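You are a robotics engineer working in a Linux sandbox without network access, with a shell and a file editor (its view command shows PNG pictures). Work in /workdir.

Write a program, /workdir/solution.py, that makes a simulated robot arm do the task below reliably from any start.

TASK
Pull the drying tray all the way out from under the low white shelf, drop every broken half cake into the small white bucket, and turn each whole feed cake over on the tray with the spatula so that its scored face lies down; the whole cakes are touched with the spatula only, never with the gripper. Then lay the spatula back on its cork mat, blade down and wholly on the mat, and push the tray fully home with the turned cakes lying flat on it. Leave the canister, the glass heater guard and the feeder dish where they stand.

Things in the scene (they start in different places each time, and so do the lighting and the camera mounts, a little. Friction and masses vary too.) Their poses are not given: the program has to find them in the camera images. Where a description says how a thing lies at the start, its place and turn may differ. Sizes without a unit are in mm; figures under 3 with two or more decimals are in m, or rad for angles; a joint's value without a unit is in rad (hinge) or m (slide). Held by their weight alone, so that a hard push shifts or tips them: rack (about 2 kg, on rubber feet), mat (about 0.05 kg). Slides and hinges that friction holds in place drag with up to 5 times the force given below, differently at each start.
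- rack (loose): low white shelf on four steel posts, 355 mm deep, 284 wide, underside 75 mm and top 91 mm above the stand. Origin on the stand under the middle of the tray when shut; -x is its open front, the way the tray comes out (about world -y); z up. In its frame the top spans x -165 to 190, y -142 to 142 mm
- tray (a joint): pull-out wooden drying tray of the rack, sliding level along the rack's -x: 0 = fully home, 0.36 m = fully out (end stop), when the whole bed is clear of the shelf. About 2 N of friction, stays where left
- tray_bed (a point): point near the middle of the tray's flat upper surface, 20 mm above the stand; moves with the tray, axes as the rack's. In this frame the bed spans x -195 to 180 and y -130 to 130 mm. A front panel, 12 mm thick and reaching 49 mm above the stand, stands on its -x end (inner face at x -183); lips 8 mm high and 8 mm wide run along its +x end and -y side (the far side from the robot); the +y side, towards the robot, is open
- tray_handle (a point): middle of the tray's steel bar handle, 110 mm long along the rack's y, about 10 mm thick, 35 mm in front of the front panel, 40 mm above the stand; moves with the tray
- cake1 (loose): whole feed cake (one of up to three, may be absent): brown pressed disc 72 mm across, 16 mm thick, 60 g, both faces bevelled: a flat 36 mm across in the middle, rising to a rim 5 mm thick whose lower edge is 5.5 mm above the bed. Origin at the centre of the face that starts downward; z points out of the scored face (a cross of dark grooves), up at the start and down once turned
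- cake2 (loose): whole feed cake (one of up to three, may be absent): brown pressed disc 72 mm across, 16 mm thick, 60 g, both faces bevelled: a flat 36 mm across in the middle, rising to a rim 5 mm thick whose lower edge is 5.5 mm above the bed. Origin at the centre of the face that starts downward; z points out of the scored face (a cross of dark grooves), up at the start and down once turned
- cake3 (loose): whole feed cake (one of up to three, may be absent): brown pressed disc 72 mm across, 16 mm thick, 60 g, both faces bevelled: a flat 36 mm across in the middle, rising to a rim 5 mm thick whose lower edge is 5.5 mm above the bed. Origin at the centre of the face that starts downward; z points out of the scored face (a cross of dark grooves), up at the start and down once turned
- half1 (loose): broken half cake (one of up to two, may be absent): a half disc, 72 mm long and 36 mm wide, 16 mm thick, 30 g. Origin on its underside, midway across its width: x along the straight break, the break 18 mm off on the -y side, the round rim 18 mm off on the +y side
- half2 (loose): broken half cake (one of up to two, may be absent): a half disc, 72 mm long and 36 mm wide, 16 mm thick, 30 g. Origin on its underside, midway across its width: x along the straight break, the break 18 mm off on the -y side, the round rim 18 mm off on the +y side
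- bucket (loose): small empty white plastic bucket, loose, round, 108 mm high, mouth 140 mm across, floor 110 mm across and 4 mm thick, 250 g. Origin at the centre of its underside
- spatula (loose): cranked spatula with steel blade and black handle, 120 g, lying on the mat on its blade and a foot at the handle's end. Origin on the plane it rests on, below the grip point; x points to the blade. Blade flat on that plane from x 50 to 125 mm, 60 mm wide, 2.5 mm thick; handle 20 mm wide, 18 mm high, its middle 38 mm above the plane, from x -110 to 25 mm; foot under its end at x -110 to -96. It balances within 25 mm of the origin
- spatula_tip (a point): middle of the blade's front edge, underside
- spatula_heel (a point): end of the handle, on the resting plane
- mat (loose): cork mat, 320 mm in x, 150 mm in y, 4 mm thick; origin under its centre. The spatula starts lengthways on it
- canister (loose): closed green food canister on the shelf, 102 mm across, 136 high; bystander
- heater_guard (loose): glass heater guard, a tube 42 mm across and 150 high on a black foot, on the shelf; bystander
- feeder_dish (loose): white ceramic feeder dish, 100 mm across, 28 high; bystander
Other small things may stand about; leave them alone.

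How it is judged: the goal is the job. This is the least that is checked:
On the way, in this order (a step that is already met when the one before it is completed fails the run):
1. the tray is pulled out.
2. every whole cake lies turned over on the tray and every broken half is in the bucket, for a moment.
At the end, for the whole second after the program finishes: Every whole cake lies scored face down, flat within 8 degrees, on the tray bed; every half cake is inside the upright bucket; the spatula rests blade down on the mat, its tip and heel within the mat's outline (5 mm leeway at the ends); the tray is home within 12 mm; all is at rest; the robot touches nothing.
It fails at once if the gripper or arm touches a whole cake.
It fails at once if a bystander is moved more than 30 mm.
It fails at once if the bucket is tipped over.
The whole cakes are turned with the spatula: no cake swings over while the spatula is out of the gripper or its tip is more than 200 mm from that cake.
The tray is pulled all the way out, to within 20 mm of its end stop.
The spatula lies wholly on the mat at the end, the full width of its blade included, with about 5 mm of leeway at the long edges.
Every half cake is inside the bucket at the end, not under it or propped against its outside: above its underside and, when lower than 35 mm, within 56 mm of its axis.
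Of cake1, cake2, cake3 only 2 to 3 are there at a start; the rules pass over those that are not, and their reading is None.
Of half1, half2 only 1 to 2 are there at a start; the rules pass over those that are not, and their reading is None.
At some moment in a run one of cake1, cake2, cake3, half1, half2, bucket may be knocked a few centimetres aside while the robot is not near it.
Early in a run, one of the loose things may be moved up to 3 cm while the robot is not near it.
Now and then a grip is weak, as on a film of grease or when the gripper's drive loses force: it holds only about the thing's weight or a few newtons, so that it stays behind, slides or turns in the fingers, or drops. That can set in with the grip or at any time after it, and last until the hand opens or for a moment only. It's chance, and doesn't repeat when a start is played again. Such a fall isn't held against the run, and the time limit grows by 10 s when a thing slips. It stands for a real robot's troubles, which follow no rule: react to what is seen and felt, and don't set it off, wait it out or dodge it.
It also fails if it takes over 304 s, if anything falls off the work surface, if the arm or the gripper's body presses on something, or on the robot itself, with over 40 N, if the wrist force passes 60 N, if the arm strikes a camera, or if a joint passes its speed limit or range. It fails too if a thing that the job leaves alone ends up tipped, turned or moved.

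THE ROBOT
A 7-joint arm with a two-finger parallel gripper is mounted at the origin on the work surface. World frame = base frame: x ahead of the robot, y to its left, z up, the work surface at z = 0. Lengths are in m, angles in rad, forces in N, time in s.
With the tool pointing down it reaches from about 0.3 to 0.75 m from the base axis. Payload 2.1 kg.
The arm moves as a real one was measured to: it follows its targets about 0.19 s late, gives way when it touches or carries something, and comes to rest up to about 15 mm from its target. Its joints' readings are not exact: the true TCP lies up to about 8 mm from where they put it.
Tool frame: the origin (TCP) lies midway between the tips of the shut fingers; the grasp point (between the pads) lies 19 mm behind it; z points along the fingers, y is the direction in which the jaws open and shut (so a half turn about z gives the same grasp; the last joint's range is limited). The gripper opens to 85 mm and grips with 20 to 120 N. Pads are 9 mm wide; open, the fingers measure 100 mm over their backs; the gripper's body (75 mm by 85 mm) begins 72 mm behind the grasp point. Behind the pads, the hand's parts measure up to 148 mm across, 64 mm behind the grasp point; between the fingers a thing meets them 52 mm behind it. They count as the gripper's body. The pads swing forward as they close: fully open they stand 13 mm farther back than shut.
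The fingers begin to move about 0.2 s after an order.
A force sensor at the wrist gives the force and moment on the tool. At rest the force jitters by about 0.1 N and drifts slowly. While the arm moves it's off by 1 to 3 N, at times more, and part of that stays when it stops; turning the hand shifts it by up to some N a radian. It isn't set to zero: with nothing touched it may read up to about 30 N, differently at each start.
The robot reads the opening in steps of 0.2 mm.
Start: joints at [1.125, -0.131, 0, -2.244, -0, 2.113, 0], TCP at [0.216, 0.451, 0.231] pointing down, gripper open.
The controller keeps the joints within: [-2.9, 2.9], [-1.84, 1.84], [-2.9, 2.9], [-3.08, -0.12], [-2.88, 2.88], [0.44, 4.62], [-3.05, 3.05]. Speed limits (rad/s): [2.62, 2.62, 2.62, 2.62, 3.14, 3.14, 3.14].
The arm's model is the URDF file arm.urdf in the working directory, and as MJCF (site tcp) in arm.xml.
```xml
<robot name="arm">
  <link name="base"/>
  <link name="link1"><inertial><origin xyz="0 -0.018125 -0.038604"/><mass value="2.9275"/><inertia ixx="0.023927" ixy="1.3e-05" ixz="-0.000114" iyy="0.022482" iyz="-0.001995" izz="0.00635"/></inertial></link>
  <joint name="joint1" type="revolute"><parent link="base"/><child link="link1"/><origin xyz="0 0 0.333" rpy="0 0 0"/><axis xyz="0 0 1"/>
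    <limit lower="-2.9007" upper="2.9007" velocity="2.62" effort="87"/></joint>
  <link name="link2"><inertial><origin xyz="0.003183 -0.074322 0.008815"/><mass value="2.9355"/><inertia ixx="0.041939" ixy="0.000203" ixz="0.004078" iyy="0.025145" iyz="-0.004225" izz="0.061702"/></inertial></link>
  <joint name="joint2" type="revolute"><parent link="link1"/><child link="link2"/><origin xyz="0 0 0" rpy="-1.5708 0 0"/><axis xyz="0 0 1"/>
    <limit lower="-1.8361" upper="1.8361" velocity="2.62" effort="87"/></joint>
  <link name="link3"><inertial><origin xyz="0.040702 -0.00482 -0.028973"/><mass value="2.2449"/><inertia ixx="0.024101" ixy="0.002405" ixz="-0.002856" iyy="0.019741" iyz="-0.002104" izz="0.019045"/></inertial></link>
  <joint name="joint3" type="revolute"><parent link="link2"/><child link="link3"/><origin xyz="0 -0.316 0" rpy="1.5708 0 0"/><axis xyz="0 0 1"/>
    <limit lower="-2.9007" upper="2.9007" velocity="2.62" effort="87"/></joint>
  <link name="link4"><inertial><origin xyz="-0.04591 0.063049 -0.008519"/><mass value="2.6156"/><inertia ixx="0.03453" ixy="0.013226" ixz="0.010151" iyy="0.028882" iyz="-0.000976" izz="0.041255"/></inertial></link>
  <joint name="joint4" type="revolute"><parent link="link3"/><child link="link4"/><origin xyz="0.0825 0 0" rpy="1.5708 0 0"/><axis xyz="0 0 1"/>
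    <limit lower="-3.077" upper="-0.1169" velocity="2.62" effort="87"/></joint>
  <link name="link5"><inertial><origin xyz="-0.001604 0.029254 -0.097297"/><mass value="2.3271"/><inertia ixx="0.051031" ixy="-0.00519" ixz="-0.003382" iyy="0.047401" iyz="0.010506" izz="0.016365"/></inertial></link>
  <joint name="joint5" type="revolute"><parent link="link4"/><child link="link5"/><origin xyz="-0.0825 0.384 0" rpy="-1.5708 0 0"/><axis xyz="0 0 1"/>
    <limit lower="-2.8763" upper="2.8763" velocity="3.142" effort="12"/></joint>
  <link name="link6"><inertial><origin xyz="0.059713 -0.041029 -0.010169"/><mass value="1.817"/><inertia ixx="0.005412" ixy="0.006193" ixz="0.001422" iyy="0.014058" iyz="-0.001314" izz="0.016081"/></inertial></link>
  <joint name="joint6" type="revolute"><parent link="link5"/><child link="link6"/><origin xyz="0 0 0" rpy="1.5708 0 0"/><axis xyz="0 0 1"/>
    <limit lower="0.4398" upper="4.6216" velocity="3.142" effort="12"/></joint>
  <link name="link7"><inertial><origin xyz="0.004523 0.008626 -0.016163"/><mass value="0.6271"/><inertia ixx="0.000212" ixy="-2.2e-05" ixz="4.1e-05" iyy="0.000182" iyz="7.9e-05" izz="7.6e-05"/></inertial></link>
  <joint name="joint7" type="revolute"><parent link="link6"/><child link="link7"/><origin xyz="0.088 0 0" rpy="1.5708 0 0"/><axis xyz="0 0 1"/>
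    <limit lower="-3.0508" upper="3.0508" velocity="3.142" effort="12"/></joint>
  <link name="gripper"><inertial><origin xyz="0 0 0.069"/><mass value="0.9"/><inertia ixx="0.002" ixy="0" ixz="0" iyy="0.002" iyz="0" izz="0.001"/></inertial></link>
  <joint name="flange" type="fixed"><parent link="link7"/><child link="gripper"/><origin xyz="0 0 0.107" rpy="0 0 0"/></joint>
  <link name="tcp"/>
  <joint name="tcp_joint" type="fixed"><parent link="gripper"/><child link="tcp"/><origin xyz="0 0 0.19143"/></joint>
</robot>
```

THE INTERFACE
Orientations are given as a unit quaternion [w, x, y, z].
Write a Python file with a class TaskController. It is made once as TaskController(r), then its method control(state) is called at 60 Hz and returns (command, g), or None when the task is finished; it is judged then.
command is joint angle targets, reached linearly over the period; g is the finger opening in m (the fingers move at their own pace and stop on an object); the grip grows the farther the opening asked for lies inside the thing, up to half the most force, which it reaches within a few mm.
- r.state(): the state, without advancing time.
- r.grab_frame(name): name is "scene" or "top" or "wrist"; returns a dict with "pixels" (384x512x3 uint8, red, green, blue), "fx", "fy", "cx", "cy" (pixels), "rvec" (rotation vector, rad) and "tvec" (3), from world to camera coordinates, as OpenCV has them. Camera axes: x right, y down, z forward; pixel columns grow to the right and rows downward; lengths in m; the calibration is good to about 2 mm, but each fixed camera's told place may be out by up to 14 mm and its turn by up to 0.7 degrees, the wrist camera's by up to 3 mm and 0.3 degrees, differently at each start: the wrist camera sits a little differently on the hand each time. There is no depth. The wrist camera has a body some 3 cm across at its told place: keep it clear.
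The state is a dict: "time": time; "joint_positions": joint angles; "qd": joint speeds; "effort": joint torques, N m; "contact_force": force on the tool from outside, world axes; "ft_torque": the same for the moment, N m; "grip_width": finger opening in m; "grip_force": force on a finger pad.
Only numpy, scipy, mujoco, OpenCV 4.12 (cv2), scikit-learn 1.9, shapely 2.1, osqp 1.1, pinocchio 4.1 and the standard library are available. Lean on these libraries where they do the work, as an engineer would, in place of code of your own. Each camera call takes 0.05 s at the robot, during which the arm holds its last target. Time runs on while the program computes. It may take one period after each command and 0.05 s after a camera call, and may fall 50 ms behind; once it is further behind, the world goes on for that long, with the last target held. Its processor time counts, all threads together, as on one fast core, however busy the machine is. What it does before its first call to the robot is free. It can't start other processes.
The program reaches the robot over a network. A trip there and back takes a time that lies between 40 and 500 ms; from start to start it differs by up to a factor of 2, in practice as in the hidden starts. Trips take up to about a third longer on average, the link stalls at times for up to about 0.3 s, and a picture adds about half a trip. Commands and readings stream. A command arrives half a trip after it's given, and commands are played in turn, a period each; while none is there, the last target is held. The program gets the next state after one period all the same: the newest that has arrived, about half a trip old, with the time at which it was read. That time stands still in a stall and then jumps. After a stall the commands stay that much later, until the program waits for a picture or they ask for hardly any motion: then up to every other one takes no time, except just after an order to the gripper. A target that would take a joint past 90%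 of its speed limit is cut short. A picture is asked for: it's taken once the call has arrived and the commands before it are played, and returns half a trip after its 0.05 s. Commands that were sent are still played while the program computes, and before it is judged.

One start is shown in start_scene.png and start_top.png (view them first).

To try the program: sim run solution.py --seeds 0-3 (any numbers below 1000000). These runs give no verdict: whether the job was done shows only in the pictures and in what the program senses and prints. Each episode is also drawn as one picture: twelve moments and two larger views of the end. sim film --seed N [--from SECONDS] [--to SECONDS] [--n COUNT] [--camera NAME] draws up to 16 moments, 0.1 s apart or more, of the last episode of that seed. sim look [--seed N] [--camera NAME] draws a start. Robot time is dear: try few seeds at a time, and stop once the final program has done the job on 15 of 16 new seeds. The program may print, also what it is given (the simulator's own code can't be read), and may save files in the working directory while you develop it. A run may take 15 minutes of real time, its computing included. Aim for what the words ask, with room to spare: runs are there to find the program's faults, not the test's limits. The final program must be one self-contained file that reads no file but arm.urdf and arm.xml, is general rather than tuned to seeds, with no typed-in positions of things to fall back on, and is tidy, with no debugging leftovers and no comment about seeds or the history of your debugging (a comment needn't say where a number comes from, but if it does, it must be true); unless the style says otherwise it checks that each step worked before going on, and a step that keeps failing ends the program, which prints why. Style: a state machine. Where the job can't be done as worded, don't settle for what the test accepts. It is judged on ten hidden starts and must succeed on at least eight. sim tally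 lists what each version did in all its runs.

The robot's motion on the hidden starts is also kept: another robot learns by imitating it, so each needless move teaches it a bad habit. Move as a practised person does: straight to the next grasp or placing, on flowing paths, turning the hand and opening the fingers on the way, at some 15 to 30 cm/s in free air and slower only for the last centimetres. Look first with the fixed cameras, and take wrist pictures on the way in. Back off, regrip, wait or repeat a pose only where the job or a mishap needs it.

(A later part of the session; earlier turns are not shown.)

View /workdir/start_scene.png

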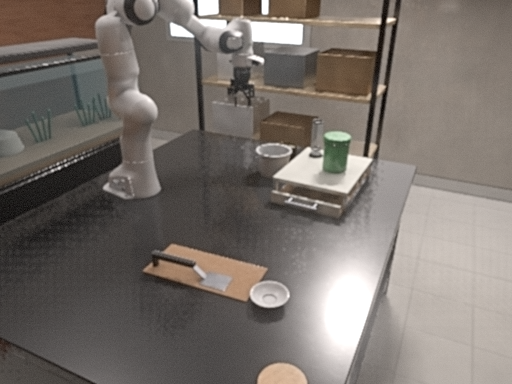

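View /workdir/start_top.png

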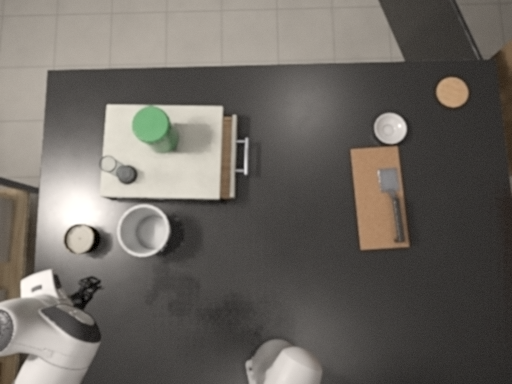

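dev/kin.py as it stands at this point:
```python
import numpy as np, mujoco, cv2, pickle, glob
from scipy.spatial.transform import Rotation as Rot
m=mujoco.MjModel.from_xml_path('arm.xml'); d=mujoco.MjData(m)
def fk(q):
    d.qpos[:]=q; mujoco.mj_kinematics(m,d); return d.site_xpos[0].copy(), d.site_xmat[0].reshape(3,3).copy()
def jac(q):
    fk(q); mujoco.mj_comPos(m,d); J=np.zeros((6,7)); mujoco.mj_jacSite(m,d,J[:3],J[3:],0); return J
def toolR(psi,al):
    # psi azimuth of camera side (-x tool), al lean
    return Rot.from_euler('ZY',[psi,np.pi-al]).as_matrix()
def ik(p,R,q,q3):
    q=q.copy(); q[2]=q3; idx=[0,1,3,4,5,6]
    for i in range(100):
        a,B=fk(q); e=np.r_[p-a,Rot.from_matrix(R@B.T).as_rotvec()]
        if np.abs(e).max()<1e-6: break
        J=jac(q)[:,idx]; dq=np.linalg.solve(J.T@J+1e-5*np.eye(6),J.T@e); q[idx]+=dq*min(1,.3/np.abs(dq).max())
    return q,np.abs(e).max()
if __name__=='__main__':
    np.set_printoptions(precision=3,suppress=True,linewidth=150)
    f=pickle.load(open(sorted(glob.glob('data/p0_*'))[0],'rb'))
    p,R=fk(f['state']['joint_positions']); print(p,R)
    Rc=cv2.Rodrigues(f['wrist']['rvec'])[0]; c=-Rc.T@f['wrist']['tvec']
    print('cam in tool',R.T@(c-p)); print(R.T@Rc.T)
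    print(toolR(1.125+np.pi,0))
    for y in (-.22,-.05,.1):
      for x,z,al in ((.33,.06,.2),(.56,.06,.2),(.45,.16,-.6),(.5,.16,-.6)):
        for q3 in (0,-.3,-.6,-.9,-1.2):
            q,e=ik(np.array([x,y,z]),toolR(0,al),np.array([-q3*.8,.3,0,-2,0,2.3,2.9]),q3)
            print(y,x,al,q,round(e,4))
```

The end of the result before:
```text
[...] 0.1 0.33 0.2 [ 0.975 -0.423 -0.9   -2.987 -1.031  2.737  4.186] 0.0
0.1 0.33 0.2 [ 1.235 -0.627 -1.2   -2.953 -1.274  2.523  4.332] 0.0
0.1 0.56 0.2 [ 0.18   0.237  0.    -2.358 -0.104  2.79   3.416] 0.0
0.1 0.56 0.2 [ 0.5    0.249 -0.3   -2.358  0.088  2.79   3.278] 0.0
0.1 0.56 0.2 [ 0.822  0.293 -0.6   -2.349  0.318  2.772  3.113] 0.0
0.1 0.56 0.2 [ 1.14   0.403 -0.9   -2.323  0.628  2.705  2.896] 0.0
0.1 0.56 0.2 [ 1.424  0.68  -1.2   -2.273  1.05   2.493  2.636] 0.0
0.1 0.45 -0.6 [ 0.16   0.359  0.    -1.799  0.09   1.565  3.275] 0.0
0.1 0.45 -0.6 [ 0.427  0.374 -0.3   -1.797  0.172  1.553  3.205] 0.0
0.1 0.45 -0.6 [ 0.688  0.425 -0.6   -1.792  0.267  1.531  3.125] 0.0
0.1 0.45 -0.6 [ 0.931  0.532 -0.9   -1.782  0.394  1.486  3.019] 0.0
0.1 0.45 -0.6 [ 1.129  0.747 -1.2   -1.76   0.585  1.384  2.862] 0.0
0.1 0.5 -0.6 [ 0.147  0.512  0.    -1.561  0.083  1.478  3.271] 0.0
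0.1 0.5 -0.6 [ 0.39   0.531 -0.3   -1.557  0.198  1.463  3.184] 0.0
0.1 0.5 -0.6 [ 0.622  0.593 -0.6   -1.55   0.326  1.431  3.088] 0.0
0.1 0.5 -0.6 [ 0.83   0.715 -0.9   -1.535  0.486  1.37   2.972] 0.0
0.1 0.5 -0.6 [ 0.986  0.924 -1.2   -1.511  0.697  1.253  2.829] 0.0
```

```bash
cd /workdir; cat > dev/probe1.py <<'E'
import numpy as np, mujoco, cv2, pickle, time
from scipy.spatial.transform import Rotation as Rot
m=mujoco.MjModel.from_xml_path('arm.xml'); d=mujoco.MjData(m)
Q0=np.array([0,0,0,-2.2,0,2.2,0])
def fk(q):
    d.qpos[:]=q; mujoco.mj_kinematics(m,d); return d.site_xpos[0].copy(), d.site_xmat[0].reshape(3,3).copy()
def jac():
    mujoco.mj_comPos(m,d); J=np.zeros((6,7)); mujoco.mj_jacSite(m,d,J[:3],J[3:],0); return J
def toolR(psi,al): return Rot.from_euler('ZYX',[psi,-al,np.pi]).as_matrix()
def ik(x,q):
    q=q.copy(); q[2]=0; idx=[0,1,3,4,5,6]; R=toolR(x[3],x[4])
    for i in range(20):
        a,B=fk(q); e=np.r_[x[:3]-a,cv2.Rodrigues(R@B.T)[0].ravel()]
        if np.abs(e).max()<1e-5: break
        J=jac()[:,idx]; q[idx]+=np.linalg.solve(J.T@J+1e-5*np.eye(6),J.T@e)
    return q
def ground(f,uv,z):
    R=cv2.Rodrigues(f['rvec'])[0]; c=-R.T@f['tvec']; uv=np.atleast_2d(uv)
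    r=np.c_[(uv[:,0]-f['cx'])/f['fx'],(uv[:,1]-f['cy'])/f['fy'],np.ones(len(uv))]@R
    return (c+r*((z-c[2])/r[:,2])[:,None])[:,:2]
class TaskController:
    def __init__(s,r):
        s.r=r; s.st=r.state(); s.q=np.array(s.st['joint_positions']); s.x=np.r_[fk(s.q)[0],1.125,0]
        s.g=.085; s.log=[]; s.frames=[]; s.gen=s.run()
    def grab(s,c):
        f=s.r.grab_frame(c); f['name']=c; f['n']=len(s.log); f['st']=s.r.state(); s.frames.append(f); return f
    def move(s,x,T,w=0):
        x0=s.x.copy(); x=np.array(x,float); n=int(T*60)
        for i in range(1,n+1):
            u=i/n; u=u**3*(10-15*u+6*u*u); s.x=x0+(x-x0)*u; s.q=ik(s.x,s.q); yield
        for i in range(int(w*60)): yield
    def run(s):
        f=s.grab('top'); s.grab('scene'); im=f['pixels'].astype(int)
        gr=(im[...,1]-im[...,0]>35)&(im[...,1]-im[...,2]>25); v,u=np.nonzero(gr); 
        n,l,stt,cen=cv2.connectedComponentsWithStats(cv2.morphologyEx((((im.min(2)>140)&(np.ptp(im,axis=2)<35))|cv2.dilate(gr.astype('uint8'),np.ones((5,5))).astype(bool)).astype('uint8'),cv2.MORPH_OPEN,np.ones((11,11))))
        v,u=np.nonzero(l==l[int(v.mean()),int(u.mean())]); P=ground(f,np.c_[u,v],.091)
        (cx,cy),wh,a=cv2.minAreaRect(P.astype('f4')); print(cx,cy,wh,a); a=np.radians((a+45)%90-45)
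        h=np.array([cx,cy])+.2425*np.array([np.sin(a),-np.cos(a)])
        ck=(im[...,0]-im[...,2]>45).astype('uint8'); ck[:,:300]=0; ck[:,470:]=0
        n,l,stt,cen=cv2.connectedComponentsWithStats(ck); k=1+stt[1:,4].argmax(); mat=ground(f,cen[k],0)[0]; print(h,mat)
        yield from s.move([h[0],h[1],.2,a+np.pi/2,0],2.2); s.grab('wrist')
        yield from s.move(s.x,.6); s.grab('wrist')
        yield from s.move([h[0],h[1],.11,a+np.pi/2,0],1,.8); s.grab('wrist')
        yield from s.move([h[0],h[1]-.1,.11,a-np.pi/2,0],2.5,.8); s.grab('wrist')
        yield from s.move([mat[0],mat[1],.2,0,0],2,.8); s.grab('wrist')
        yield from s.move([mat[0],mat[1],.11,0,0],1,.8); s.grab('wrist')
        s.g=.02
        yield from s.move([.35,-.1,.08,0,-.15],2,1); s.grab('wrist')
        yield from s.move([.35,-.1,.06,0,-.15],2,.5)
        yield from s.move([.56,-.1,.06,0,-.15],3.5,.5)
        yield from s.move([.56,-.1,.09,0,0],1,.5)
        yield from s.move([.42,-.1,.09,0,0],1.5,.5)
        yield from s.move([.47,-.1,.16,0,-.85],2,1); s.grab('wrist'); s.grab('scene'); s.grab('top')
        yield from s.move([.4,0,.1,0,0],2,1)
        pickle.dump((s.log,s.frames),open('data/p1_%d.pkl'%(time.time()*1000),'wb'))
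    def control(s,st):
        s.st=st
        try: next(s.gen)
        except StopIteration: return None
        s.log.append((dict(st),s.q.copy(),s.g))
        return s.q,s.g
E
time sim run dev/probe1.py --seeds 1-2; ls data
```

```text
seed 1: ran (36.88 s)
  peaks (forces smoothed over 0.04 s; joint_speed as a share of its limit): {'wrist_N': 1.23, 'joint_speed': 0.64}
  printed:
    0.6284103989601135 0.38861149549484253 (0.2886826992034912, 0.35751140117645264) 3.9622392654418945
    [0.64516691 0.14669112] [ 0.45182423 -0.24569503]
seed 2: ran (36.01 s)
  peaks (forces smoothed over 0.04 s; joint_speed as a share of its limit): {'wrist_N': 1.15, 'joint_speed': 0.65}
  printed:
    0.5634563565254211 0.28795427083969116 (0.3633785545825958, 0.2903652489185333) 86.1777572631836
    [0.547291   0.04599367] [ 0.47446338 -0.37041621]
seed 1 drawn, picture: /workdir/pics/film_8_1.png
seed 2 drawn, picture: /workdir/pics/film_8_2.png
2 run
p0_1799219129068.pkl
p0_1799219129116.pkl
p0_1799219129172.pkl
p0_1799219129264.pkl
p0_1799219131924.pkl
p0_1799219132343.pkl
p1_1799219537563.pkl
p1_1799219537645.pkl

real	0m34.275s
user	0m0.029s
sys	0m0.012s
```

```bash
cd /workdir; cat > dev/show.py <<'E'
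import sys,pickle,cv2,numpy as np
def tile(ims,n=3):
    ims=list(ims)
    while len(ims)%n: ims.append(np.zeros_like(ims[0]))
    return np.vstack([np.hstack(ims[i:i+n]) for i in range(0,len(ims),n)])
if __name__=='__main__':
    log,fr=pickle.load(open(sys.argv[1],'rb'))[:2]
    idx=eval(sys.argv[3]) if len(sys.argv)>3 else range(len(fr))
    ims=[]
    for i in idx:
        if i>=len(fr): break
        im=fr[i]['pixels'][:,:,::-1].copy(); cv2.putText(im,'%d %.1f %s'%(i,fr[i]['st']['time'],fr[i].get('tag','')),(3,14),0,.5,(0,255,255),1); ims.append(im)
    cv2.imwrite(sys.argv[2],tile(ims,3 if len(ims)<=12 else 4))
E
python dev/show.py data/p1_*563.pkl pics/m.png;python dev/show.py data/p1_*645.pkl pics/m2.png
```

View /workdir/pics/m.png

View /workdir/pics/m2.png

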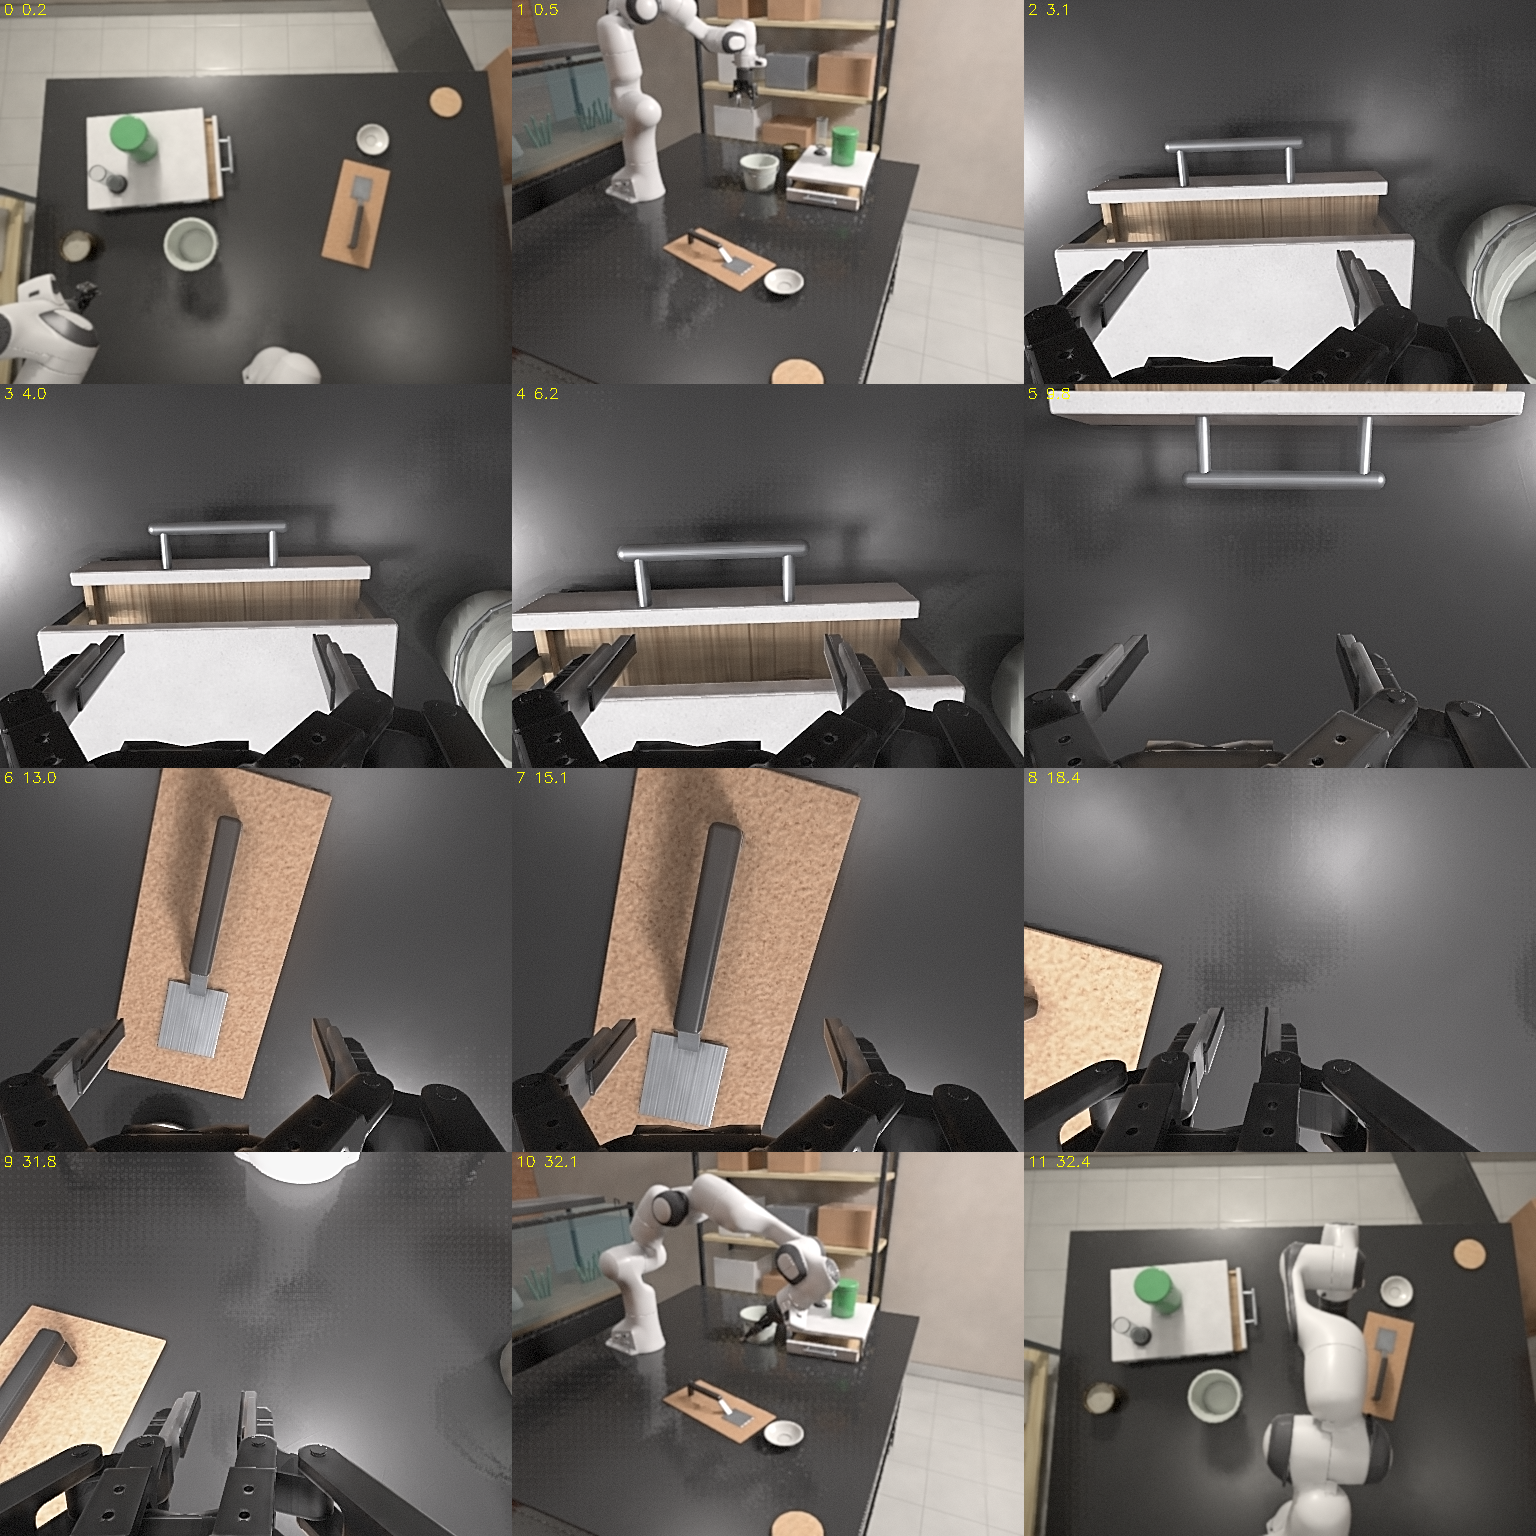

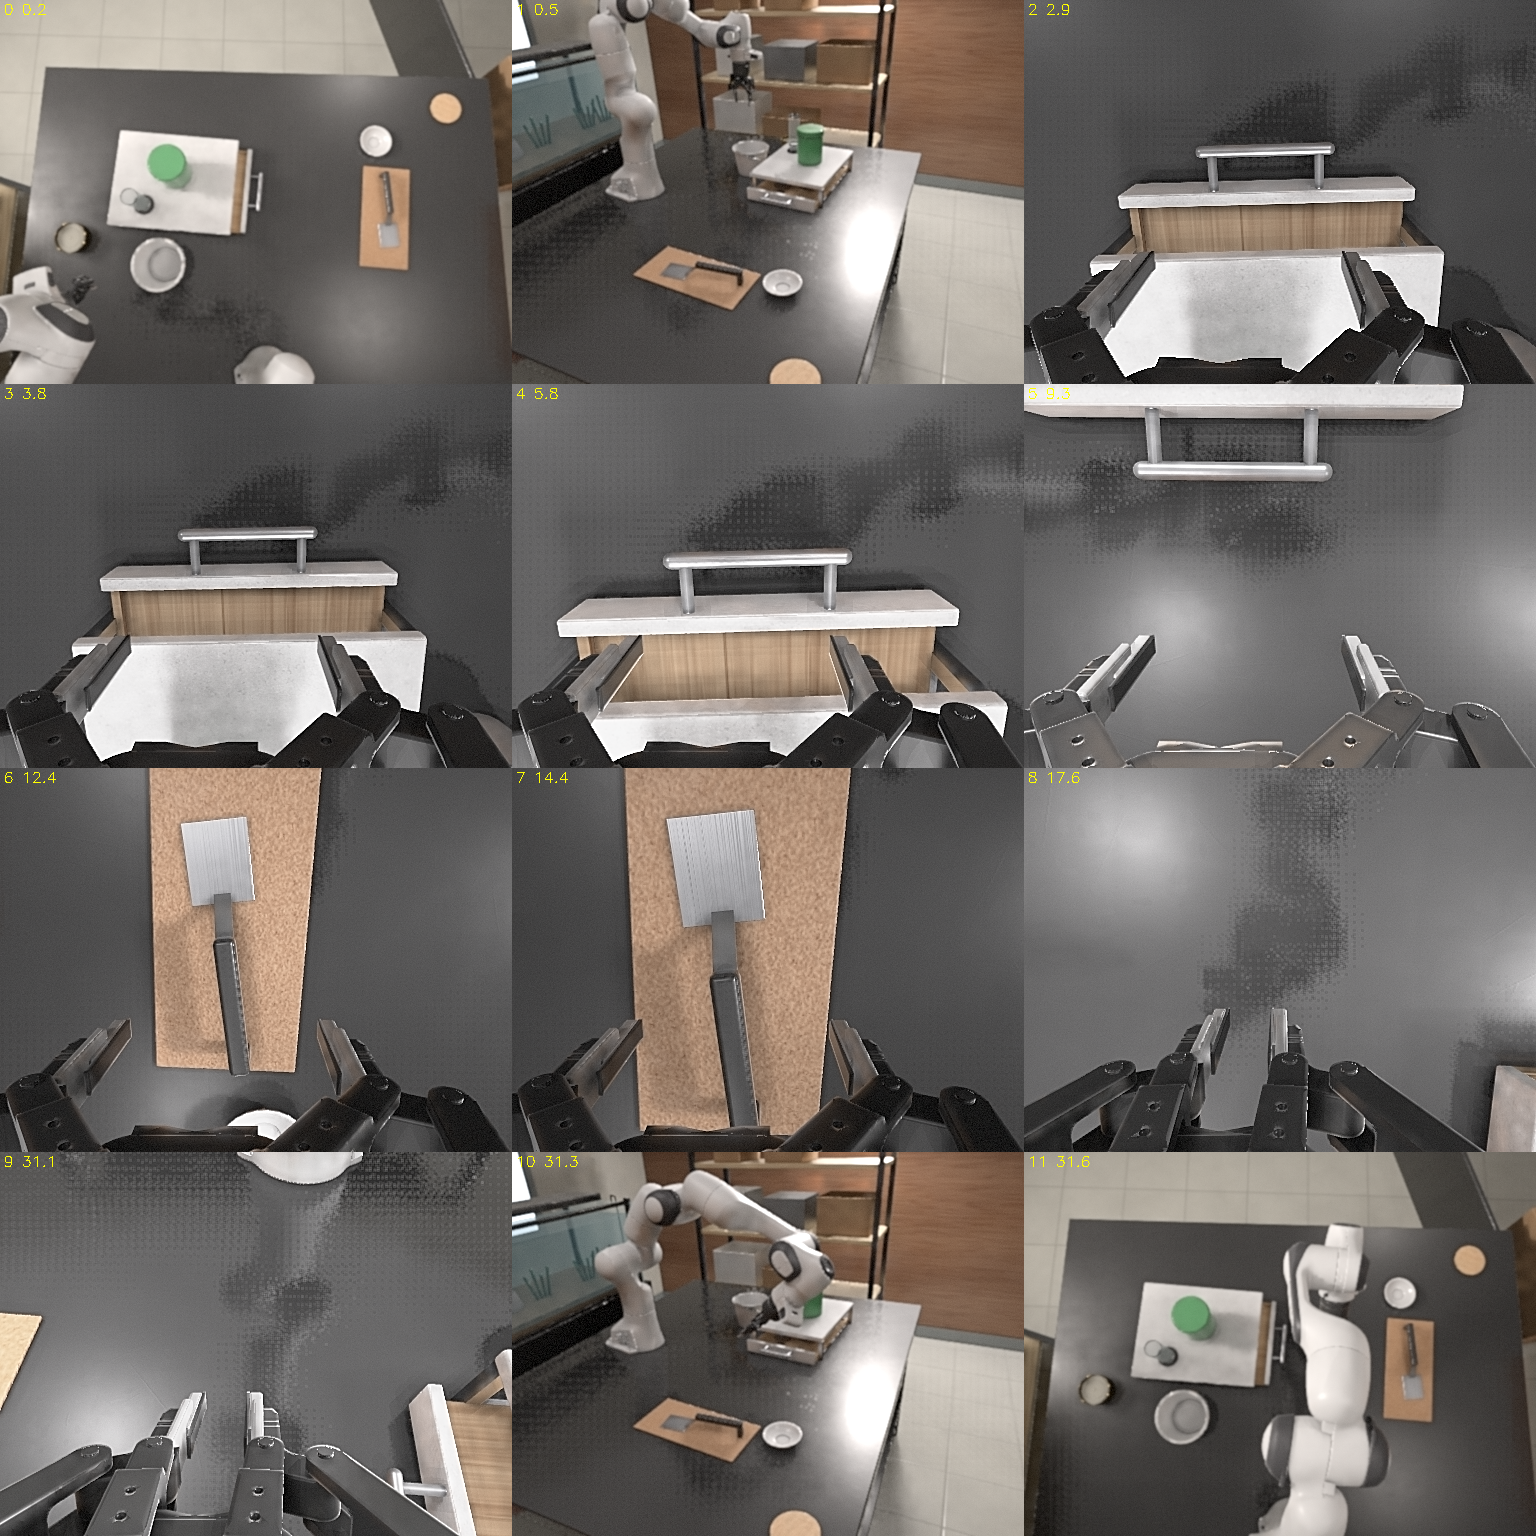

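```bash
cd /workdir; python -c "import matplotlib; print(matplotlib.__version__)"; cat > dev/plot.py <<'E'
import numpy as np,cv2
COL=[(0,0,220),(0,150,0),(220,0,0),(0,160,220),(200,0,200),(160,160,0),(0,0,0)]
def plot(panels,path,W=1500,H=210):
    out=[]
    for title,t,Y in panels:
        Y=np.asarray(Y,float); Y=Y[:,None] if Y.ndim==1 else Y
        im=np.full((H,W,3),255,np.uint8); lo,hi=np.nanmin(Y),np.nanmax(Y); hi+=1e-9
        fx=lambda t_:60+(t_-t[0])/(t[-1]-t[0])*(W-70); fy=lambda y:H-18-(y-lo)/(hi-lo)*(H-30)
        st=10**np.floor(np.log10((hi-lo)/2)); st*=(2 if (hi-lo)/st>10 else 1)
        for y in np.arange(np.ceil(lo/st)*st,hi,st):
            cv2.line(im,(60,int(fy(y))),(W,int(fy(y))),(220,220,220)); cv2.putText(im,'%.4g'%round(y,9),(0,int(fy(y))+4),0,.38,(0,0,0))
        s=max(1,int((t[-1]-t[0])/35+1))
        for x in np.arange(np.ceil(t[0]),t[-1],s):
            cv2.line(im,(int(fx(x)),0),(int(fx(x)),H-18),(220,220,220)); cv2.putText(im,'%d'%x,(int(fx(x))-5,H-4),0,.38,(0,0,0))
        for k in range(Y.shape[1]): cv2.polylines(im,[np.c_[fx(t),fy(Y[:,k])].astype(np.int32)],False,COL[k%7],1,cv2.LINE_AA)
        cv2.putText(im,title,(70,14),0,.5,(0,0,0)); out.append(im)
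    cv2.imwrite(path,np.vstack(out))
E
cat > dev/dyn.py <<'E'
import sys; sys.path.insert(0,'dev')
from kin import *; from plot import plot
log,fr=pickle.load(open(sys.argv[1],'rb'))[:2]
t=np.array([l[0]['time'] for l in log]); q=np.array([l[0]['joint_positions'] for l in log]); c=np.array([l[1] for l in log])
F=np.array([l[0]['contact_force'] for l in log]); T=np.array([l[0]['ft_torque'] for l in log]); E=np.array([l[0]['effort'] for l in log])
G=[]
for a in q: d.qpos[:]=a; d.qvel[:]=0; mujoco.mj_forward(m,d); G.append(d.qfrc_bias.copy())
P=np.array([fk(a)[0] for a in q]); C=np.array([fk(a)[0] for a in c])
plot([('pos',t,np.c_[P,C]),('err mm',t,np.clip((P-C)*1e3,-25,25)),('qerr',t,np.clip(c-q,-.04,.04)),('F',t,F-F[0]),('T',t,T-T[0]),('eff-g',t,np.clip(E-G,-4,4)),('dt',t,np.clip(np.r_[0,np.diff(t)],0,.5))],'pics/m.png')
E
python dev/dyn.py data/p1_*563.pkl
```

View /workdir/pics/m.png

```text
Traceback (most recent call last):
  File "<string>", line 1, in <module>
    import matplotlib; print(matplotlib.__version__)
    ^^^^^^^^^^^^^^^^^
ModuleNotFoundError: No module named 'matplotlib'
```

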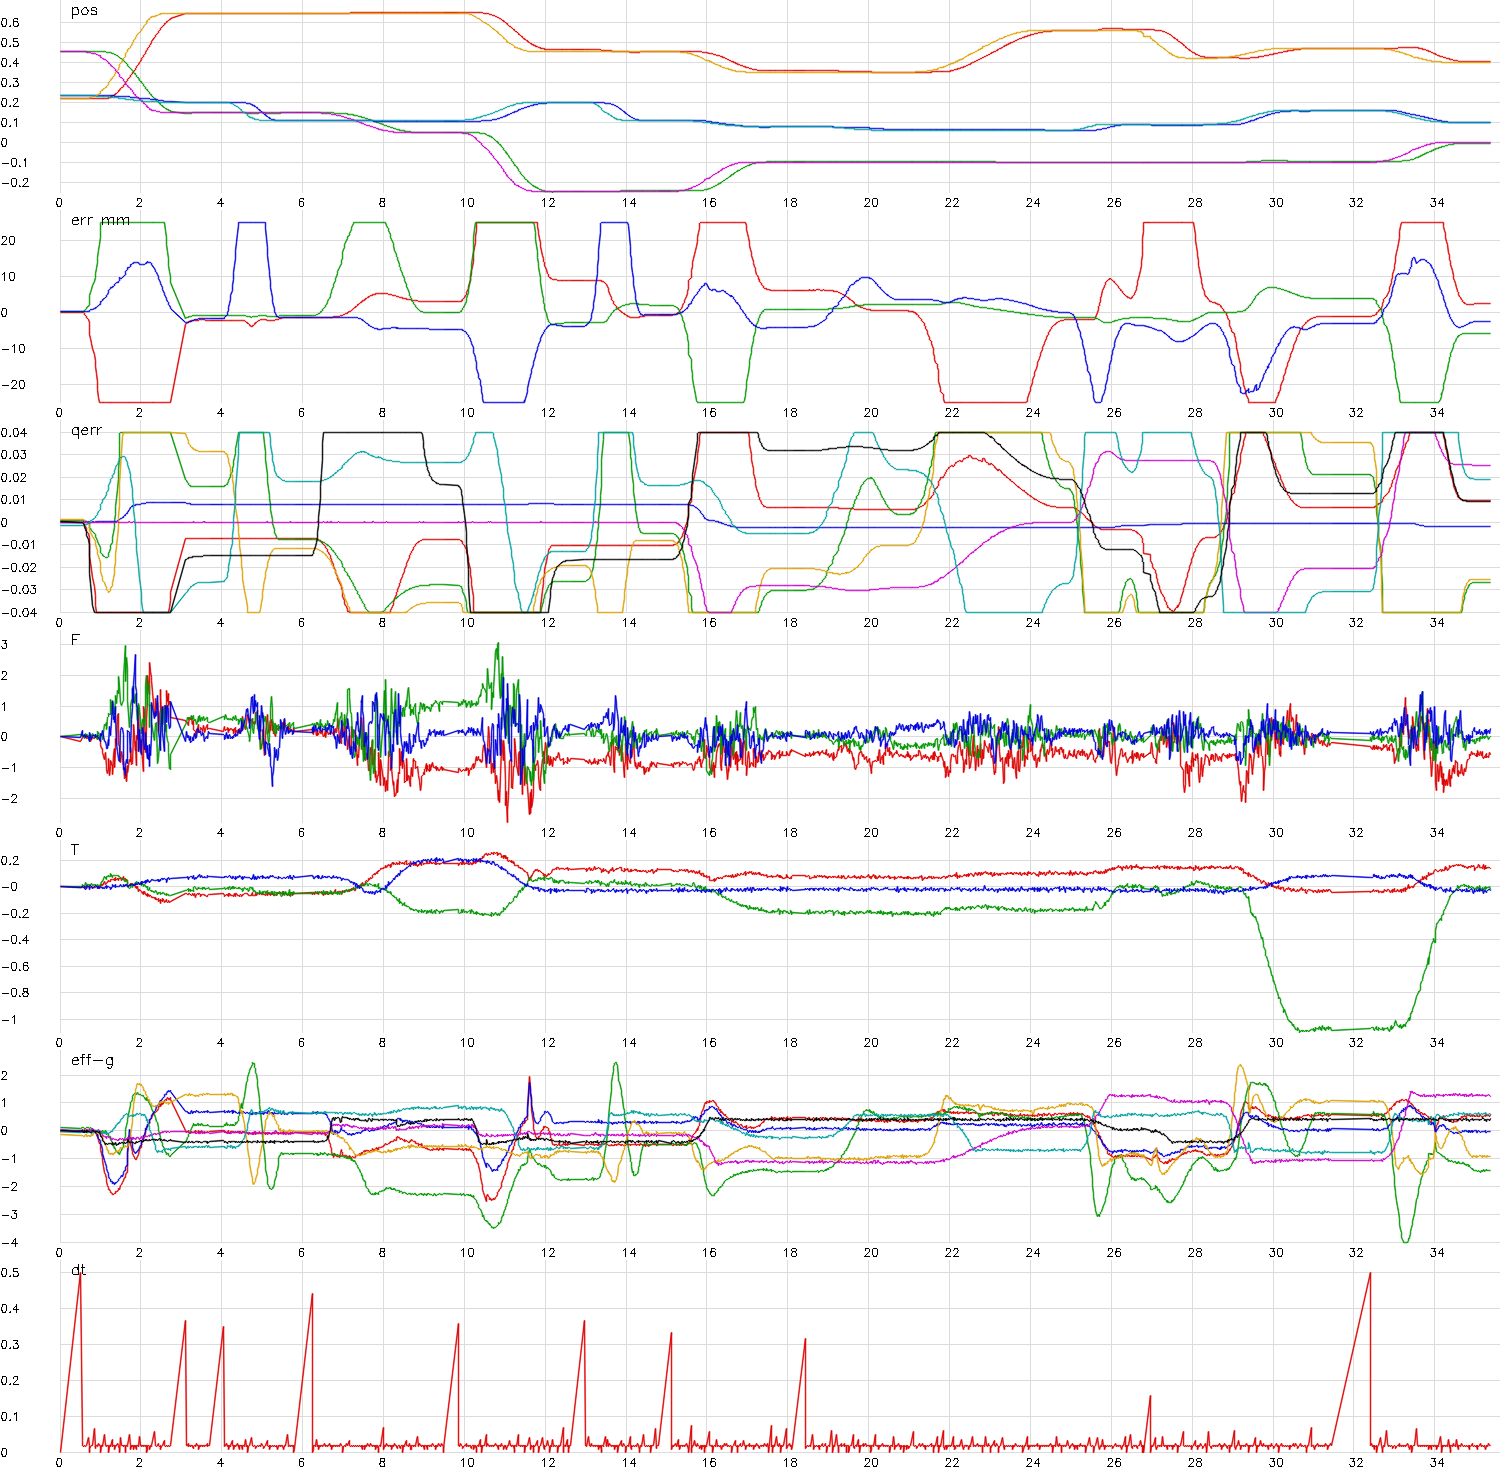

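```bash
cd /workdir; cat > dev/fit.py <<'E'
import sys; sys.path.insert(0,'dev')
from kin import *; from plot import plot
from scipy.signal import savgol_filter
np.set_printoptions(precision=3,suppress=True,linewidth=150)
for fn in sys.argv[1:]:
    log,fr=pickle.load(open(fn,'rb'))[:2]
    t=np.array([l[0]['time'] for l in log]); q=np.array([l[0]['joint_positions'] for l in log]); c=np.array([l[1] for l in log])
    qd=np.array([l[0]['qd'] for l in log]); E=np.array([l[0]['effort'] for l in log])
    G=[];Js=[]
    for a in q: d.qpos[:]=a; d.qvel[:]=0; mujoco.mj_forward(m,d); G.append(d.qfrc_bias.copy()); Js.append(jac(a))
    G=np.array(G); Js=np.array(Js)
    ok=np.ones(len(t),bool)
    for i in np.nonzero(np.diff(t)>.1)[0]: ok[max(0,i-5):i+30]=False
    ok[:40]=False
    best=None
    for dl in np.arange(0,.6,1/60):
        cd=np.array([np.interp(t-dl,t,c[:,j]) for j in range(7)]).T; e=cd-q
        cols=[]
        for v in (e,-qd):
            for j in range(7): a=np.zeros_like(e); a[:,j]=v[:,j]; cols.append(a)
            for sl in (slice(0,3),slice(3,6)): cols.append(np.einsum('nij,nik,nk->nj',Js[:,sl],Js[:,sl],v))
        A=np.stack(cols,-1)[ok].reshape(-1,18); b=(E-G)[ok].ravel(); w=np.ones(len(b))
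        for it in range(5):
            x=np.linalg.lstsq(A*w[:,None],b*w,rcond=None)[0]; r=A@x-b; w=1/np.sqrt(np.abs(r)+.05)
        s=np.median(np.abs(r))
        if best is None or s<best[0]: best=(s,dl,x)
        if round(dl*60)%4==0: print(round(dl,3),round(s,3),x)
    print(best)
    # friction
    tu,iu=np.unique(t,return_index=True); tt=np.arange(t[0],t[-1],1/60); V=np.array([np.interp(tt,tu,qd[iu,j]) for j in range(7)]).T
    Acc=savgol_filter(V,9,2,deriv=1,delta=1/60,axis=0); acc=np.array([np.interp(t,tt,Acc[:,j]) for j in range(7)]).T
    R=[]
    for a,v,w,e in zip(q,qd,acc,E): d.qpos[:]=a; d.qvel[:]=v; d.qacc[:]=w; mujoco.mj_inverse(m,d); R.append(e-d.qfrc_inverse)
    R=np.array(R)
    for j in range(7):
        print(j,[ (round(float(np.median(R[k,j])),2),round(float(np.std(R[k,j])),2)) if k.sum()>5 else None for lo,hi in ((-2,-.3),(-.3,-.08),(-.08,-.01),(.01,.08),(.08,.3),(.3,2)) for k in [ok&(qd[:,j]>lo)&(qd[:,j]<hi)]])
E
python dev/fit.py data/p1_*
```

```text
0.0 0.355 [12.385 15.728 39.102  1.88  38.804  4.129  1.29  40.312 -0.061  4.371  4.859 -6.102 -0.082  9.623  0.735  0.333 11.398 -0.085]
0.067 0.335 [19.534 21.035 40.079  2.912 39.057  8.669  2.063 52.426 -0.005  6.191  6.462 -7.863  0.366  8.779  2.134  0.534 12.971 -0.054]
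0.133 0.283 [33.999 28.583 40.732  5.384 39.147 17.252  4.164 69.017  0.115  9.384  8.286 -7.871  1.3    7.643  4.214  1.044 14.464  0.003]
0.2 0.217 [ 50.883  39.2    39.967  11.71   38.905  25.182   8.474  94.354   1.055  11.291  10.207 -11.537   3.257   6.517   5.088   1.801  15.641   0.265]
0.267 0.153 [ 68.055  48.252  35.995  21.375  37.68   26.932  10.814 116.587   4.641  11.197  10.614 -15.895   5.201   5.026   3.835   1.682  12.962   0.922]
0.333 0.137 [ 72.43   49.442  31.512  25.867  36.711  25.52   10.733 117.074   7.193   7.101   8.278 -25.198   4.76    3.007   1.937   0.985   6.192   0.987]
0.4 0.165 [ 66.038  47.254  31.941  23.813  37.108  24.811  10.72   91.909   5.8     1.769   4.716 -27.04    2.614  -0.081   0.193   0.275  -1.935   0.388]
0.467 0.178 [ 63.868  44.119  31.579  21.057  37.387  24.883  10.837  79.254   4.421  -2.919   1.228 -30.849   0.696  -3.575  -1.476  -0.469  -7.26   -0.008]
0.533 0.181 [ 67.595  41.858  30.217  20.307  37.134  25.045  11.117  81.77    4.245  -7.475  -1.881 -30.648  -0.781  -6.838  -3.203  -1.219 -12.305  -0.3  ]
(np.float64(0.13051621631410115), np.float64(0.31666666666666665), array([ 73.172,  49.179,  31.982,  25.06 ,  36.786,  25.909,  10.798, 120.29 ,   7.034,   8.479,   8.987, -22.22 ,   5.028,   3.617,   2.408,
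         1.163,   8.215,   1.076]))
0 [(-0.48, 0.27), (-0.65, 0.2), (-0.74, 0.16), (0.61, 0.05), (0.57, 0.1), None]
1 [(-1.9, 0.15), (-1.77, 0.19), (-1.89, 0.27), (0.54, 0.13), (0.57, 0.14), (0.44, 0.1)]
2 [None, None, (-0.08, 0.13), (0.31, 0.04), None, None]
3 [(-0.83, 0.1), (-0.84, 0.15), (-0.79, 0.15), (0.96, 0.13), (0.89, 0.13), (0.9, 0.15)]
4 [None, None, (-1.11, 0.04), (1.27, 0.03), (1.27, 0.02), None]
5 [(-0.69, 0.06), (-0.69, 0.04), (-0.68, 0.05), (0.58, 0.09), (0.59, 0.06), (0.53, 0.1)]
6 [(-0.37, 0.04), (-0.39, 0.01), (-0.39, 0.02), (0.4, 0.03), (0.4, 0.02), (0.34, 0.04)]
0.0 0.349 [11.244 15.943 34.62   2.98  37.888  6.056  0.955 53.734  0.453  3.579  4.296 -5.378  0.369  9.289  1.317  0.191 14.356  0.077]
0.067 0.324 [ 20.454  22.855  35.1     5.064  38.245  12.3     1.608  70.201   0.957   5.407   6.285 -14.453   1.061   8.734   3.089   0.367  16.245   0.183]
0.133 0.238 [ 37.436  32.326  34.517   9.93   38.091  22.63    4.202  92.798   2.264   7.828   8.396 -24.267   2.528   7.846   5.373   0.935  16.971   0.441]
0.2 0.169 [ 47.203  44.514  31.953  23.469  37.191  25.561   7.714 114.476   5.044   7.062  10.365 -33.177   5.842   6.672   4.554   1.31   14.097   0.798]
0.267 0.153 [ 47.389  47.448  31.991  32.542  37.058  26.636   8.786 116.686   5.3     4.331   8.708 -41.806   6.457   4.784   3.191   0.979   7.006   0.5  ]
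0.333 0.175 [ 49.096  44.148  30.323  27.099  37.367  26.297   8.773  98.603   3.955   1.185   5.22  -47.813   3.388   1.698   1.475   0.411  -0.069   0.085]
0.4 0.197 [ 50.476  35.376  29.424  19.17   37.314  25.308   8.312  80.634   3.349  -2.25    1.186 -43.418   0.68   -1.655  -0.279  -0.19   -5.573  -0.168]
0.467 0.189 [ 51.034  30.267  26.867  17.11   36.605  24.296   8.657  79.676   4.537  -6.074  -1.362 -38.391  -0.767  -4.564  -1.974  -0.808 -10.73   -0.501]
0.533 0.196 [ 46.417  30.139  26.358  18.019  36.733  24.507   9.264  70.372   3.691  -8.537  -3.547 -30.617  -2.219  -8.36   -3.706  -1.503 -14.114  -0.689]
(np.float64(0.15339698691192355), np.float64(0.26666666666666666), array([ 47.389,  47.448,  31.991,  32.542,  37.058,  26.636,   8.786, 116.686,   5.3  ,   4.331,   8.708, -41.806,   6.457,   4.784,   3.191,
         0.979,   7.006,   0.5  ]))
0 [(-0.62, 0.31), (-0.8, 0.19), (-0.86, 0.13), (0.6, 0.07), (0.6, 0.17), (0.36, 0.1)]
1 [(-1.83, 0.13), (-1.69, 0.17), (-1.75, 0.2), (0.55, 0.11), (0.57, 0.15), (0.46, 0.11)]
2 [None, None, (-0.12, 0.04), (0.16, 0.04), None, None]
3 [(-0.82, 0.09), (-0.74, 0.15), (-0.96, 0.14), (1.06, 0.14), (0.96, 0.15), (0.89, 0.15)]
4 [None, None, (-1.11, 0.04), (1.28, 0.02), (1.29, 0.02), None]
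5 [(-0.69, 0.06), (-0.68, 0.07), (-0.68, 0.07), (0.58, 0.04), (0.6, 0.06), (0.53, 0.1)]
6 [(-0.37, 0.04), (-0.39, 0.02), (-0.4, 0.02), (0.4, 0.02), (0.4, 0.03), (0.36, 0.05)]
```

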